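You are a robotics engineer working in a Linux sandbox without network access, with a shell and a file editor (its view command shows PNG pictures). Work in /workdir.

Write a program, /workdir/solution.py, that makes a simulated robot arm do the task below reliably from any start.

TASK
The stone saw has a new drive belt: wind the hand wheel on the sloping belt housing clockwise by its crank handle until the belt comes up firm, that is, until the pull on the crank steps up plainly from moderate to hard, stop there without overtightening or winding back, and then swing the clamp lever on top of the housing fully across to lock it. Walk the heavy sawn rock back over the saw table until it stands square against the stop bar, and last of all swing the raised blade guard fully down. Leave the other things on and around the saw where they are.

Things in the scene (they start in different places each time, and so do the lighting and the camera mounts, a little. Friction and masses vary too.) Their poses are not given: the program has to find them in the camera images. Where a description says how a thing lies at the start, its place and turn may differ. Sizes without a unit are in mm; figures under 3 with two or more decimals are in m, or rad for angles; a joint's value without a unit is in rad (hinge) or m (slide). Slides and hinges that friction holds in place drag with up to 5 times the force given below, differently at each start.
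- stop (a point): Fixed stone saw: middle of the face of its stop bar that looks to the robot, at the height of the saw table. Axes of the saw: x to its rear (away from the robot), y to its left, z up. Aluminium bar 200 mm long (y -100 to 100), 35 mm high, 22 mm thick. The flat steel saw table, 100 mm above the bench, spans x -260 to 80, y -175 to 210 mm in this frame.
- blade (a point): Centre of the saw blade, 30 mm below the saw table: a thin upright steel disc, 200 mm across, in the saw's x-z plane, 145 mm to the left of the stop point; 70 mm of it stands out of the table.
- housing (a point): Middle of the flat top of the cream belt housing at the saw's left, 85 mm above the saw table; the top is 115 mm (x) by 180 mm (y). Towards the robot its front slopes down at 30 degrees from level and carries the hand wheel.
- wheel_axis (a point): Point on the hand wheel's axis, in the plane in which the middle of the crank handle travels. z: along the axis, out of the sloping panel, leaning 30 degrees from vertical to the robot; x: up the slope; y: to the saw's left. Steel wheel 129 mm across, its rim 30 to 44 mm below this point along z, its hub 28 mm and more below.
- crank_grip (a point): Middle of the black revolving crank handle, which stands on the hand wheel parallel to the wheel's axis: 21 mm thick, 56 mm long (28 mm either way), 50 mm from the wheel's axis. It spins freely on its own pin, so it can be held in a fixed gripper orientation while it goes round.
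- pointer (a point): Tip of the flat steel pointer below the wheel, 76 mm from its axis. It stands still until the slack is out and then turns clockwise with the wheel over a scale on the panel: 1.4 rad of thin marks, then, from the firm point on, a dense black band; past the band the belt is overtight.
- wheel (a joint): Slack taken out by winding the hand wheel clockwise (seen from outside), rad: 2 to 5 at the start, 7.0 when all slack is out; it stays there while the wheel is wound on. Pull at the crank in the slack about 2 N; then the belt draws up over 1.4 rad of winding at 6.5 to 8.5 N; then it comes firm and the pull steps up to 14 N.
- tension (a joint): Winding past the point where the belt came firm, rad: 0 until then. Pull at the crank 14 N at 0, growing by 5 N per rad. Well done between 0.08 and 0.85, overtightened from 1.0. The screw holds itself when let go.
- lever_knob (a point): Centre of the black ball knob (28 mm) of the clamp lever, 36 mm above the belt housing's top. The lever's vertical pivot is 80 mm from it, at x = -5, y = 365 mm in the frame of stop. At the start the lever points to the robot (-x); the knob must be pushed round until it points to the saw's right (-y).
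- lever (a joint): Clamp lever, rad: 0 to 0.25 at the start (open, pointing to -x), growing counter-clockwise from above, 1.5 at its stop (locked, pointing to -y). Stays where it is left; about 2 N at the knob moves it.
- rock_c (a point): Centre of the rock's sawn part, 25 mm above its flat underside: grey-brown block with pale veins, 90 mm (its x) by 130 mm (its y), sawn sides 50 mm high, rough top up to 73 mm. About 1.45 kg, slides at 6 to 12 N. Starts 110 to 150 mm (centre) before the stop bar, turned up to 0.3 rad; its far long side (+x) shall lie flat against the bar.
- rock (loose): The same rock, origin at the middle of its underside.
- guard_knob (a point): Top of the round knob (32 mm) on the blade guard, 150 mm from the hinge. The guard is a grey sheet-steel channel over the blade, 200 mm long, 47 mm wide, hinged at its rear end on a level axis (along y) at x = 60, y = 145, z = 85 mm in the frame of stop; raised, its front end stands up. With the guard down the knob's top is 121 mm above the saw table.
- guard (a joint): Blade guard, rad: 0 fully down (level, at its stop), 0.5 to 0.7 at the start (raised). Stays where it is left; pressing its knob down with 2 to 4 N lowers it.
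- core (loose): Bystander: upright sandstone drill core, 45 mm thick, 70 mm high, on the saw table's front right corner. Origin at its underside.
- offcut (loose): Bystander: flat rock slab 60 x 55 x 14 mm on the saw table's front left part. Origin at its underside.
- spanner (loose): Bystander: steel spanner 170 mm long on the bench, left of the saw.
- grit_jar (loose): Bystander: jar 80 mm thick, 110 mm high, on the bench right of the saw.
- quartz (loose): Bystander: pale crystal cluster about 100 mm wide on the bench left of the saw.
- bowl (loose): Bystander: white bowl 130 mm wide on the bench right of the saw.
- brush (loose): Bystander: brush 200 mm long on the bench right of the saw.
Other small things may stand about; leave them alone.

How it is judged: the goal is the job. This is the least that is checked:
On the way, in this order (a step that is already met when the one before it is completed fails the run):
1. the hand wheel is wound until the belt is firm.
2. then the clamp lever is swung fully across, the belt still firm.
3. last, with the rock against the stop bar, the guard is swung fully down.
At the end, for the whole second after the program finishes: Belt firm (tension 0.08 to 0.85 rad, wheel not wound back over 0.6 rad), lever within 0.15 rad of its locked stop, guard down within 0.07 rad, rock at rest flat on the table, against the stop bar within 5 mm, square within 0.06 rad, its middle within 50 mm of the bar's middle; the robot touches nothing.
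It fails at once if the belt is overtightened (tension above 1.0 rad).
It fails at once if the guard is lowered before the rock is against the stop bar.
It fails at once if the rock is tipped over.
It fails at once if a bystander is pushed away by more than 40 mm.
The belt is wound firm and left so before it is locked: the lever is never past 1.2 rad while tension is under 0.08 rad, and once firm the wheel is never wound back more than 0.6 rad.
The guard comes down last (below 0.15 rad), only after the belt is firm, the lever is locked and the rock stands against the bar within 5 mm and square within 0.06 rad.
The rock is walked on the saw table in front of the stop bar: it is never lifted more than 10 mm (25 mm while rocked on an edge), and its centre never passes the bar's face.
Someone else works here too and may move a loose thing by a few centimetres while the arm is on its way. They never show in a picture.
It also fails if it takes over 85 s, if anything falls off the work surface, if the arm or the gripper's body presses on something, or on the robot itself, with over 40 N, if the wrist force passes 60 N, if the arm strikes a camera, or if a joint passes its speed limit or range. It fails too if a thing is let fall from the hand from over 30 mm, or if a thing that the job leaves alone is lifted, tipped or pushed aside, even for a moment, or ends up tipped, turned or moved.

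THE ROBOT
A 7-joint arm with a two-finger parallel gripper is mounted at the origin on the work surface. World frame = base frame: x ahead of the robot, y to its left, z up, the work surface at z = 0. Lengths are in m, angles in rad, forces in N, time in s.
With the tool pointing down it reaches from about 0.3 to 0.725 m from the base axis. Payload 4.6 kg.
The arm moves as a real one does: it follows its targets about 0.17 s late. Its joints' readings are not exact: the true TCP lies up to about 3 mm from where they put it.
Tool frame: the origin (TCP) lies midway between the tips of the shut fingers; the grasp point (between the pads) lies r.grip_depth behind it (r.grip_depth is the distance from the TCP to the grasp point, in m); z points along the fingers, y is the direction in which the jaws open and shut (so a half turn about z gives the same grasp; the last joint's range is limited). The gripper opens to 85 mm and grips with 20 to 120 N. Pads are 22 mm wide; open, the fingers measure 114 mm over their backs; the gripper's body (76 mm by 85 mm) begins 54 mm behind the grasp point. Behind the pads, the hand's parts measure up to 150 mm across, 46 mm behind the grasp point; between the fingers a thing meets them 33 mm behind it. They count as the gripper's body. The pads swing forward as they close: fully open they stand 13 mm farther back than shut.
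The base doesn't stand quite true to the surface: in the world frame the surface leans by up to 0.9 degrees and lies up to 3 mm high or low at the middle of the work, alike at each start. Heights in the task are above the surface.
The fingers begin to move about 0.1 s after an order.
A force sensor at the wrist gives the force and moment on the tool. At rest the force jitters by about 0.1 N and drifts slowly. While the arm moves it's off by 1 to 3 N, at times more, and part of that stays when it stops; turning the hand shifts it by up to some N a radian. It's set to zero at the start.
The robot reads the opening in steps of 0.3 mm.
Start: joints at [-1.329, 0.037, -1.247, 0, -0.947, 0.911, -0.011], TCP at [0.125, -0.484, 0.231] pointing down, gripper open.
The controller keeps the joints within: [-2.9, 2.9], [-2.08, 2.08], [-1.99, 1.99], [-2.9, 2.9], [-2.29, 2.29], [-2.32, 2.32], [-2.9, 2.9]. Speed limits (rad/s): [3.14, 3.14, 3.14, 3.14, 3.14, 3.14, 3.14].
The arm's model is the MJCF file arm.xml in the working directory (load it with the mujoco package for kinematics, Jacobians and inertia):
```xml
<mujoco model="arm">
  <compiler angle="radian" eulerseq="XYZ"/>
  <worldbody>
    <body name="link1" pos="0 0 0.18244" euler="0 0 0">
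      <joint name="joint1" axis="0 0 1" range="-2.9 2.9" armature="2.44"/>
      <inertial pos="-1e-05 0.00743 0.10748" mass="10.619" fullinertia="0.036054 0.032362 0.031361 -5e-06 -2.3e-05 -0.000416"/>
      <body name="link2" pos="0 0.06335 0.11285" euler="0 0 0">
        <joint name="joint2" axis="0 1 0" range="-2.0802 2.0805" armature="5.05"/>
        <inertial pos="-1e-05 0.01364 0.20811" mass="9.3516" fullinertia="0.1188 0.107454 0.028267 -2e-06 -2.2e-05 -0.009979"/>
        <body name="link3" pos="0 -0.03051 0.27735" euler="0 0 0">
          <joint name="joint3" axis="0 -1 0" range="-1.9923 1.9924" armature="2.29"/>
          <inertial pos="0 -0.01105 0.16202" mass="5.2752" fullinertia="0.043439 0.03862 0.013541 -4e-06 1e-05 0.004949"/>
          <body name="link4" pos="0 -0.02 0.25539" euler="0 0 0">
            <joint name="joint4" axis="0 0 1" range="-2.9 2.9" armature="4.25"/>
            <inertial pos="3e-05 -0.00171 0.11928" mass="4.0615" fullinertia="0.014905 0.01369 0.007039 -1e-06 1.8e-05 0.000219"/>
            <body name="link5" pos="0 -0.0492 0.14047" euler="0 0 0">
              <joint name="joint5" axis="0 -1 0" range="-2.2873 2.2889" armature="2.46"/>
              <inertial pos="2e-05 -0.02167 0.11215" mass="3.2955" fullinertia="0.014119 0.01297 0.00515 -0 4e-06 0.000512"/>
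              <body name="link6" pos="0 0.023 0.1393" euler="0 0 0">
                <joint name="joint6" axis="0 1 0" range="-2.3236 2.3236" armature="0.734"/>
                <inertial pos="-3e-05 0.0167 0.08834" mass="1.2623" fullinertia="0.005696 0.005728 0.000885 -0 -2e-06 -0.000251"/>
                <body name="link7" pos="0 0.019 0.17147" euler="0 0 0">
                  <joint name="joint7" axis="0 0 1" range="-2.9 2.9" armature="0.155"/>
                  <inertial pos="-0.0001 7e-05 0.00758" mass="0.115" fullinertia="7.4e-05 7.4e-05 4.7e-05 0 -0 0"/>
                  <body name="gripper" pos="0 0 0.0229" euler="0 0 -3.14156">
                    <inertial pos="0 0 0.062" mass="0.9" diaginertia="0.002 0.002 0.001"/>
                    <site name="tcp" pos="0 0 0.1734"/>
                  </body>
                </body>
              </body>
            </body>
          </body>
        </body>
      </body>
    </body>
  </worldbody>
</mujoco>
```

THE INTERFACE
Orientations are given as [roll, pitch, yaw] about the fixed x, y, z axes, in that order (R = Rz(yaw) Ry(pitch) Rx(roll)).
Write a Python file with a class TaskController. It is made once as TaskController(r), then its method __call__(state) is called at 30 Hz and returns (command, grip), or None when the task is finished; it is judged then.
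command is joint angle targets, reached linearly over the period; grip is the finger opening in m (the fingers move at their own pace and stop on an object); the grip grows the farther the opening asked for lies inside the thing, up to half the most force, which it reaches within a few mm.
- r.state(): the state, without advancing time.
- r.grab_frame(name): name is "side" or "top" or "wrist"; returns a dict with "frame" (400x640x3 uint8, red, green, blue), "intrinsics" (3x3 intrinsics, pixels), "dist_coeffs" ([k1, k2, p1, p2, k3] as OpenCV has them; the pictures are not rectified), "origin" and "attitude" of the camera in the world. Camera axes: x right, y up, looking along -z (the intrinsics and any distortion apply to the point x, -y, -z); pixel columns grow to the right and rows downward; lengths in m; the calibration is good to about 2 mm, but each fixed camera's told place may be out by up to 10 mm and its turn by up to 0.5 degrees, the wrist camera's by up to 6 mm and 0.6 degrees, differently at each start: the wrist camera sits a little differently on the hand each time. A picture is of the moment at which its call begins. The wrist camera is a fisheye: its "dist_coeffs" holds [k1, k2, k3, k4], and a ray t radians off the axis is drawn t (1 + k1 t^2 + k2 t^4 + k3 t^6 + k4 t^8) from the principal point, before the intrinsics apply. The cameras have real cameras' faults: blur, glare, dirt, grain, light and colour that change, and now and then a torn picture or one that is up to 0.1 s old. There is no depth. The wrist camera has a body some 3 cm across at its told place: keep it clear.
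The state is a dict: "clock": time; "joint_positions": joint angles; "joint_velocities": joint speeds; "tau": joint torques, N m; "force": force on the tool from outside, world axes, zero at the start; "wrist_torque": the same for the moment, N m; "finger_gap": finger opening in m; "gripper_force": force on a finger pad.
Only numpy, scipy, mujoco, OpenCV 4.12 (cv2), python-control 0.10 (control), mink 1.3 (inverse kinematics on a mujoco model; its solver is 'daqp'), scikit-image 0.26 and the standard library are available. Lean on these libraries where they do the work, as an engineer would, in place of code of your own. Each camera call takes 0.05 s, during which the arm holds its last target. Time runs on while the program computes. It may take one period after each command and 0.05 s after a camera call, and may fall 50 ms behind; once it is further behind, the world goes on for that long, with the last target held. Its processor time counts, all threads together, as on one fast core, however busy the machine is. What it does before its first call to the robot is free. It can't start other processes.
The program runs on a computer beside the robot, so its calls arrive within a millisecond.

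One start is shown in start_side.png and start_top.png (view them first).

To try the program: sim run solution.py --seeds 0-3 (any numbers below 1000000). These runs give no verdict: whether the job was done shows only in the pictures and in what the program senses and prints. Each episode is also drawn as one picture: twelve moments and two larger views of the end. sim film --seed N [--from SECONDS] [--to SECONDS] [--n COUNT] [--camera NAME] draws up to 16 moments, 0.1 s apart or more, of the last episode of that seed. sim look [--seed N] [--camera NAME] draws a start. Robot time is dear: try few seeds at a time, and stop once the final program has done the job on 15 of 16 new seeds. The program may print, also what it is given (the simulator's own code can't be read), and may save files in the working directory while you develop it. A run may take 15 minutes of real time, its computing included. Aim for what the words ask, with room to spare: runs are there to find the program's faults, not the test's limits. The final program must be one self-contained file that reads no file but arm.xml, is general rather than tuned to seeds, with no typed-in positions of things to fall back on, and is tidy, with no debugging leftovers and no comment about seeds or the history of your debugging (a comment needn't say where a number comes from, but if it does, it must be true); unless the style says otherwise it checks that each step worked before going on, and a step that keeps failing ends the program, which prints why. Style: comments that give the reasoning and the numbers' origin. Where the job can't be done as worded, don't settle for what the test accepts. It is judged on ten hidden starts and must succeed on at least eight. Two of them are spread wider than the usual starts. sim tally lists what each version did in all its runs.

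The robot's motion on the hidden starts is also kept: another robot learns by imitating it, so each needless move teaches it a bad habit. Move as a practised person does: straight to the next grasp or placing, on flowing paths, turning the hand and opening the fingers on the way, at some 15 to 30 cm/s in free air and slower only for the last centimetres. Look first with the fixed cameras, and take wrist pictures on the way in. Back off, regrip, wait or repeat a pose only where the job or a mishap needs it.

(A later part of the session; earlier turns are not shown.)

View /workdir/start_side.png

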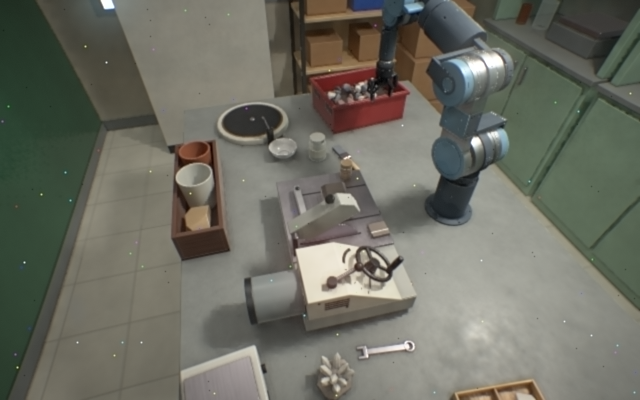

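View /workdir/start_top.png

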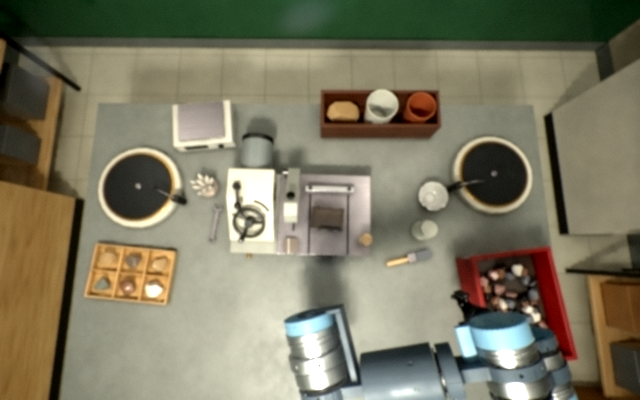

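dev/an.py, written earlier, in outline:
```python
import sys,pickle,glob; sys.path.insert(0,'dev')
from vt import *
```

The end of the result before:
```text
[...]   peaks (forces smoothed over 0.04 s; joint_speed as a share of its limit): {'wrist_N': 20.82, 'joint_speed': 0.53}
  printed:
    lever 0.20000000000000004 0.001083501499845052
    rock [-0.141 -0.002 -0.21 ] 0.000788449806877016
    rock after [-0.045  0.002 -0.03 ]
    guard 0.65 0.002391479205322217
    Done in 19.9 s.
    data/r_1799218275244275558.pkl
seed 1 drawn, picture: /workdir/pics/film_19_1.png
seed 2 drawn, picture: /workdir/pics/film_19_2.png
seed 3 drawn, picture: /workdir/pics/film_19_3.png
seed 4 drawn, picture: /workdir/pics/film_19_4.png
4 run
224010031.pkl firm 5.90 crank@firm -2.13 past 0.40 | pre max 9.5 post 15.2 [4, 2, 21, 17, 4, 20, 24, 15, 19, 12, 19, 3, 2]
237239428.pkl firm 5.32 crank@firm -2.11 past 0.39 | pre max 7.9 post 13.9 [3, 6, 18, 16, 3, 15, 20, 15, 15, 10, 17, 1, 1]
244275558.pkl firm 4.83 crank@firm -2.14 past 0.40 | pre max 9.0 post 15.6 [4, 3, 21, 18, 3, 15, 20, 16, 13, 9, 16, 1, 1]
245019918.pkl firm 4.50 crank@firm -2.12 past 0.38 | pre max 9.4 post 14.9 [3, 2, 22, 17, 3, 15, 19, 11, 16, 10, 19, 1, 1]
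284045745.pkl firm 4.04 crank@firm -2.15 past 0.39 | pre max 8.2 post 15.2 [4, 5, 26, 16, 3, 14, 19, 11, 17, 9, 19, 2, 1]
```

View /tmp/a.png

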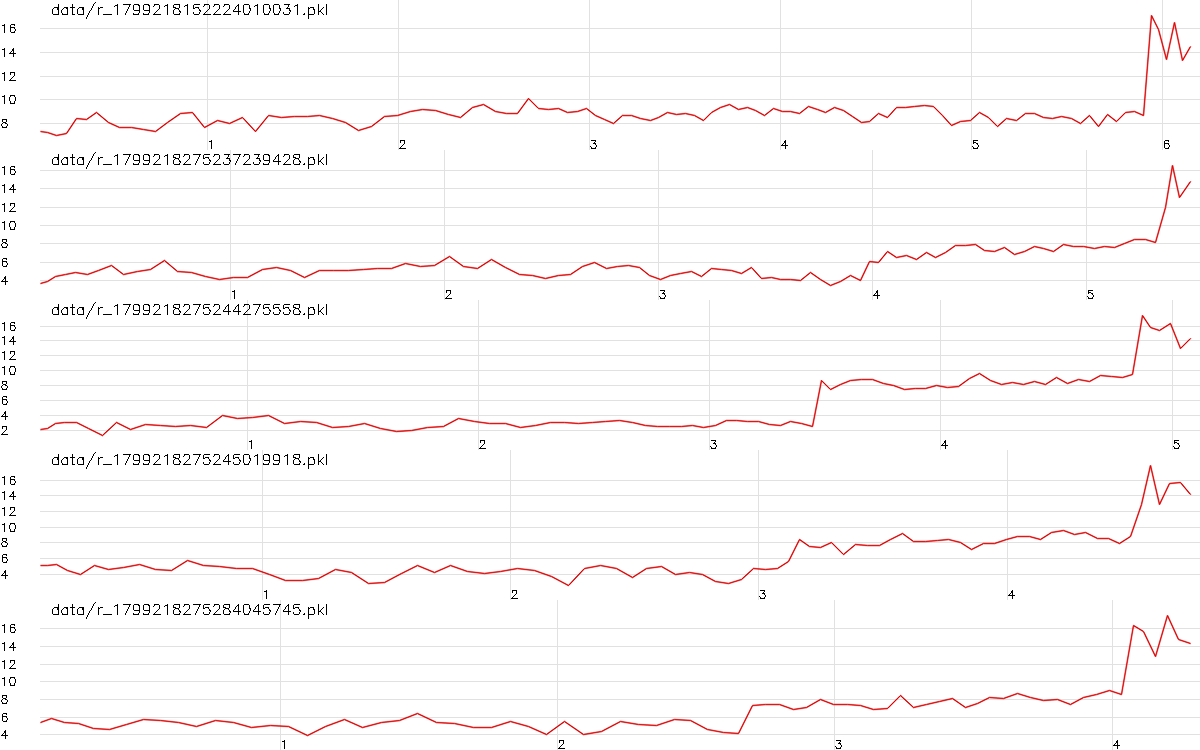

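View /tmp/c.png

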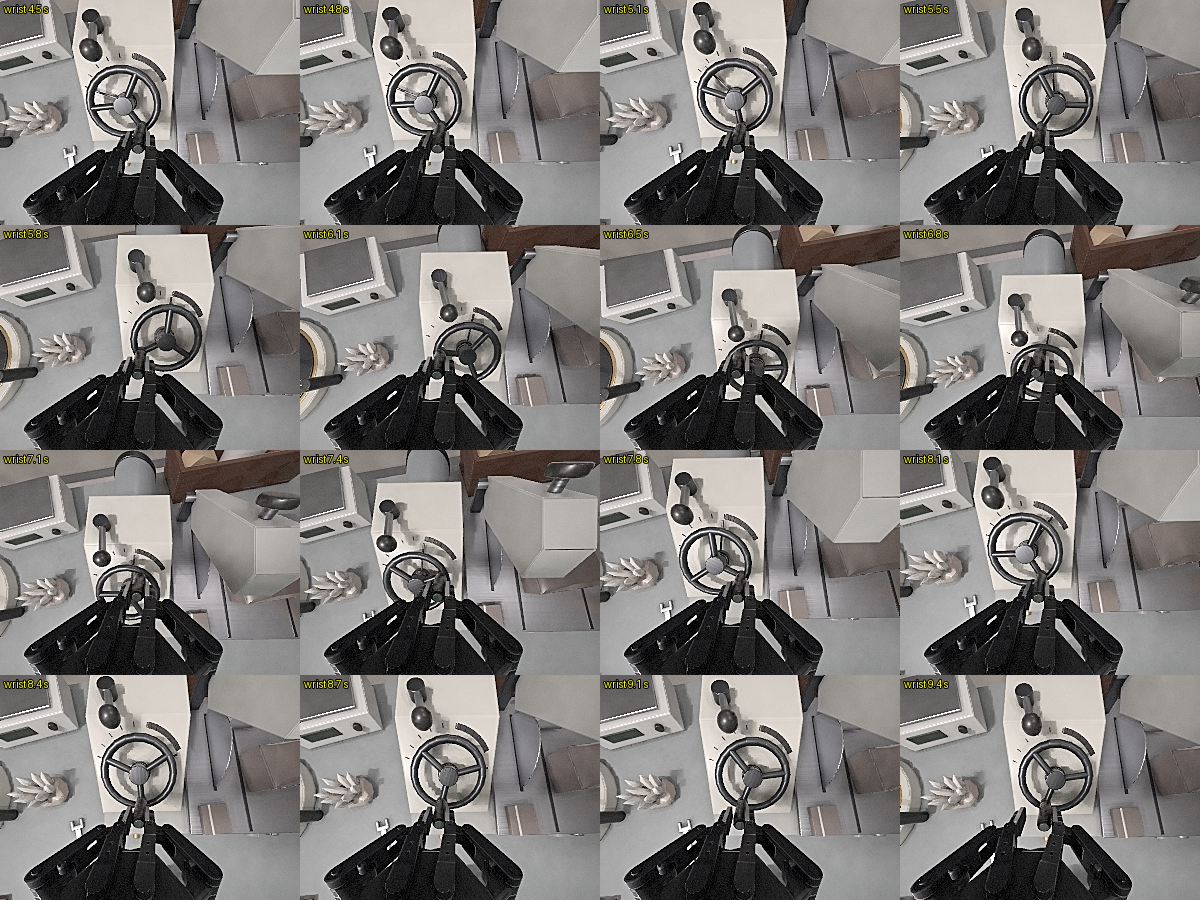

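```bash
cd /workdir; cat > dev/jt.py <<'E'
import sys; sys.path.insert(0,'dev')
from an import *
F=sorted(glob.glob('data/r_*'))[-int(sys.argv[1]):]; T=[]
for f in F:
    L=pickle.load(open(f,'rb')); sc=Scene(); sh=L['shots']
    P=[Picture(n,med([s for s in sh if s['name']==n][:3])) for n in ('top','side')]
    sc.find_saw(P); [finish(sc.see_saw(p)) for p in P]
    for i,ph,v in L['pics']:
        if 'take_crank' in ph: p=Picture('wrist',sh[i]); p.view=v['view']; P.append(p)
    print(f)
    for j in JOINTS:
        o=[]
        for p in P: s=sc.see_joint(p,j); o.append('%5.2f/%.2f'%(JOINTS[j][0][s.argmax()],s.max()))
        a=JOINTS[j][0]; e=sc.evidence[j]; far=np.abs(wrap(a-sc.angle(j)))>(.5 if j=='crank' else .15)
        print('  ',j,*o,'-> %.2f ratio %.2f'%(sc.angle(j),e[far].max()/e.max()))
    for p in P[3:8:2]: T.append(draw(p,sc,(240,200),2,out=JOINTS['guard'][1](sc.angle('guard'))))
grid(T[:16],4,'/tmp/b.png')
E
python dev/jt.py 5
```

View /tmp/b.png

View /workdir/pics/part_1_0.png

```text
data/r_1799218152224010031.pkl
   crank -2.51/0.21 -2.51/0.42 -2.51/0.42 -2.55/0.42 -2.55/0.39 -2.48/0.43 -2.37/0.40 -2.41/0.35 -2.51/0.34 -2.51/0.39 -> -2.51 ratio 0.35
   lever  0.22/0.60  0.22/0.30 -0.10/0.00  0.16/0.53  0.16/0.55  0.16/0.60  0.18/0.63  0.20/0.60  0.20/0.58  0.22/0.47 -> 0.20 ratio 0.11
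   guard  0.61/0.47  0.61/0.40  0.04/0.20  0.61/0.23  0.61/0.24  0.60/0.25  0.58/0.29  0.61/0.29  0.60/0.19  0.26/0.18 -> 0.61 ratio 0.63
data/r_1799218275237239428.pkl
   crank  1.19/0.30 -3.11/0.39 -3.07/0.41 -3.00/0.42 -3.00/0.41 -3.07/0.42 -3.07/0.40 -3.07/0.42 -3.11/0.44 -3.11/0.31 -> -3.07 ratio 0.41
   lever  0.16/0.62  0.82/0.26 -0.10/0.00  0.18/0.55  0.10/0.41  0.18/0.36  0.14/0.61  0.14/0.62  0.14/0.59  0.14/0.52 -> 0.14 ratio 0.24
   guard  0.65/0.42  0.63/0.44  0.00/0.22  0.65/0.25  0.65/0.25  0.66/0.32  0.63/0.24  0.58/0.26  0.39/0.23  0.09/0.18 -> 0.63 ratio 0.62
data/r_1799218275244275558.pkl
   crank -1.88/0.26  2.72/0.39  2.65/0.45  2.69/0.44  2.69/0.46  2.69/0.41  2.69/0.52  2.69/0.45  2.69/0.33  2.65/0.27 -> 2.69 ratio 0.40
   lever  0.22/0.34  0.88/0.20  0.22/0.58  0.20/0.59  0.18/0.59  0.20/0.58  0.20/0.65  0.20/0.60  0.20/0.61  0.20/0.58 -> 0.20 ratio 0.10
   guard  0.57/0.44  0.55/0.41  0.14/0.25  0.57/0.30  0.57/0.37  0.57/0.33  0.54/0.23  0.55/0.24  0.55/0.26  0.08/0.21 -> 0.57 ratio 0.60
data/r_1799218275245019918.pkl
   crank  2.37/0.39  2.41/0.39  2.37/0.45  2.37/0.46  2.41/0.45  2.41/0.42  2.41/0.43  2.41/0.44  2.37/0.35  2.37/0.37 -> 2.37 ratio 0.42
   lever  0.24/0.64  0.22/0.37  0.28/0.54  0.26/0.61  0.22/0.61  0.24/0.55  0.22/0.61  0.24/0.59  0.24/0.57  0.24/0.53 -> 0.24 ratio 0.10
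   guard  0.65/0.46  0.63/0.44  0.65/0.34  0.65/0.35  0.65/0.31  0.63/0.29  0.60/0.34  0.63/0.31  0.63/0.31  0.14/0.25 -> 0.63 ratio 0.55
data/r_1799218275284045745.pkl
   crank  1.82/0.30  1.88/0.42  1.85/0.48  1.88/0.49  1.88/0.46  1.92/0.39  1.88/0.42  1.88/0.39  1.88/0.32  1.88/0.42 -> 1.88 ratio 0.40
   lever  0.06/0.65  0.84/0.25  0.02/0.56  0.02/0.56  0.02/0.59  0.04/0.59  0.04/0.53  0.04/0.59  0.04/0.59  0.06/0.53 -> 0.04 ratio 0.09
   guard  0.52/0.45  0.52/0.46  0.16/0.22  0.52/0.37  0.52/0.43  0.52/0.43  0.52/0.40  0.51/0.37  0.52/0.34  0.51/0.31 -> 0.52 ratio 0.47
```

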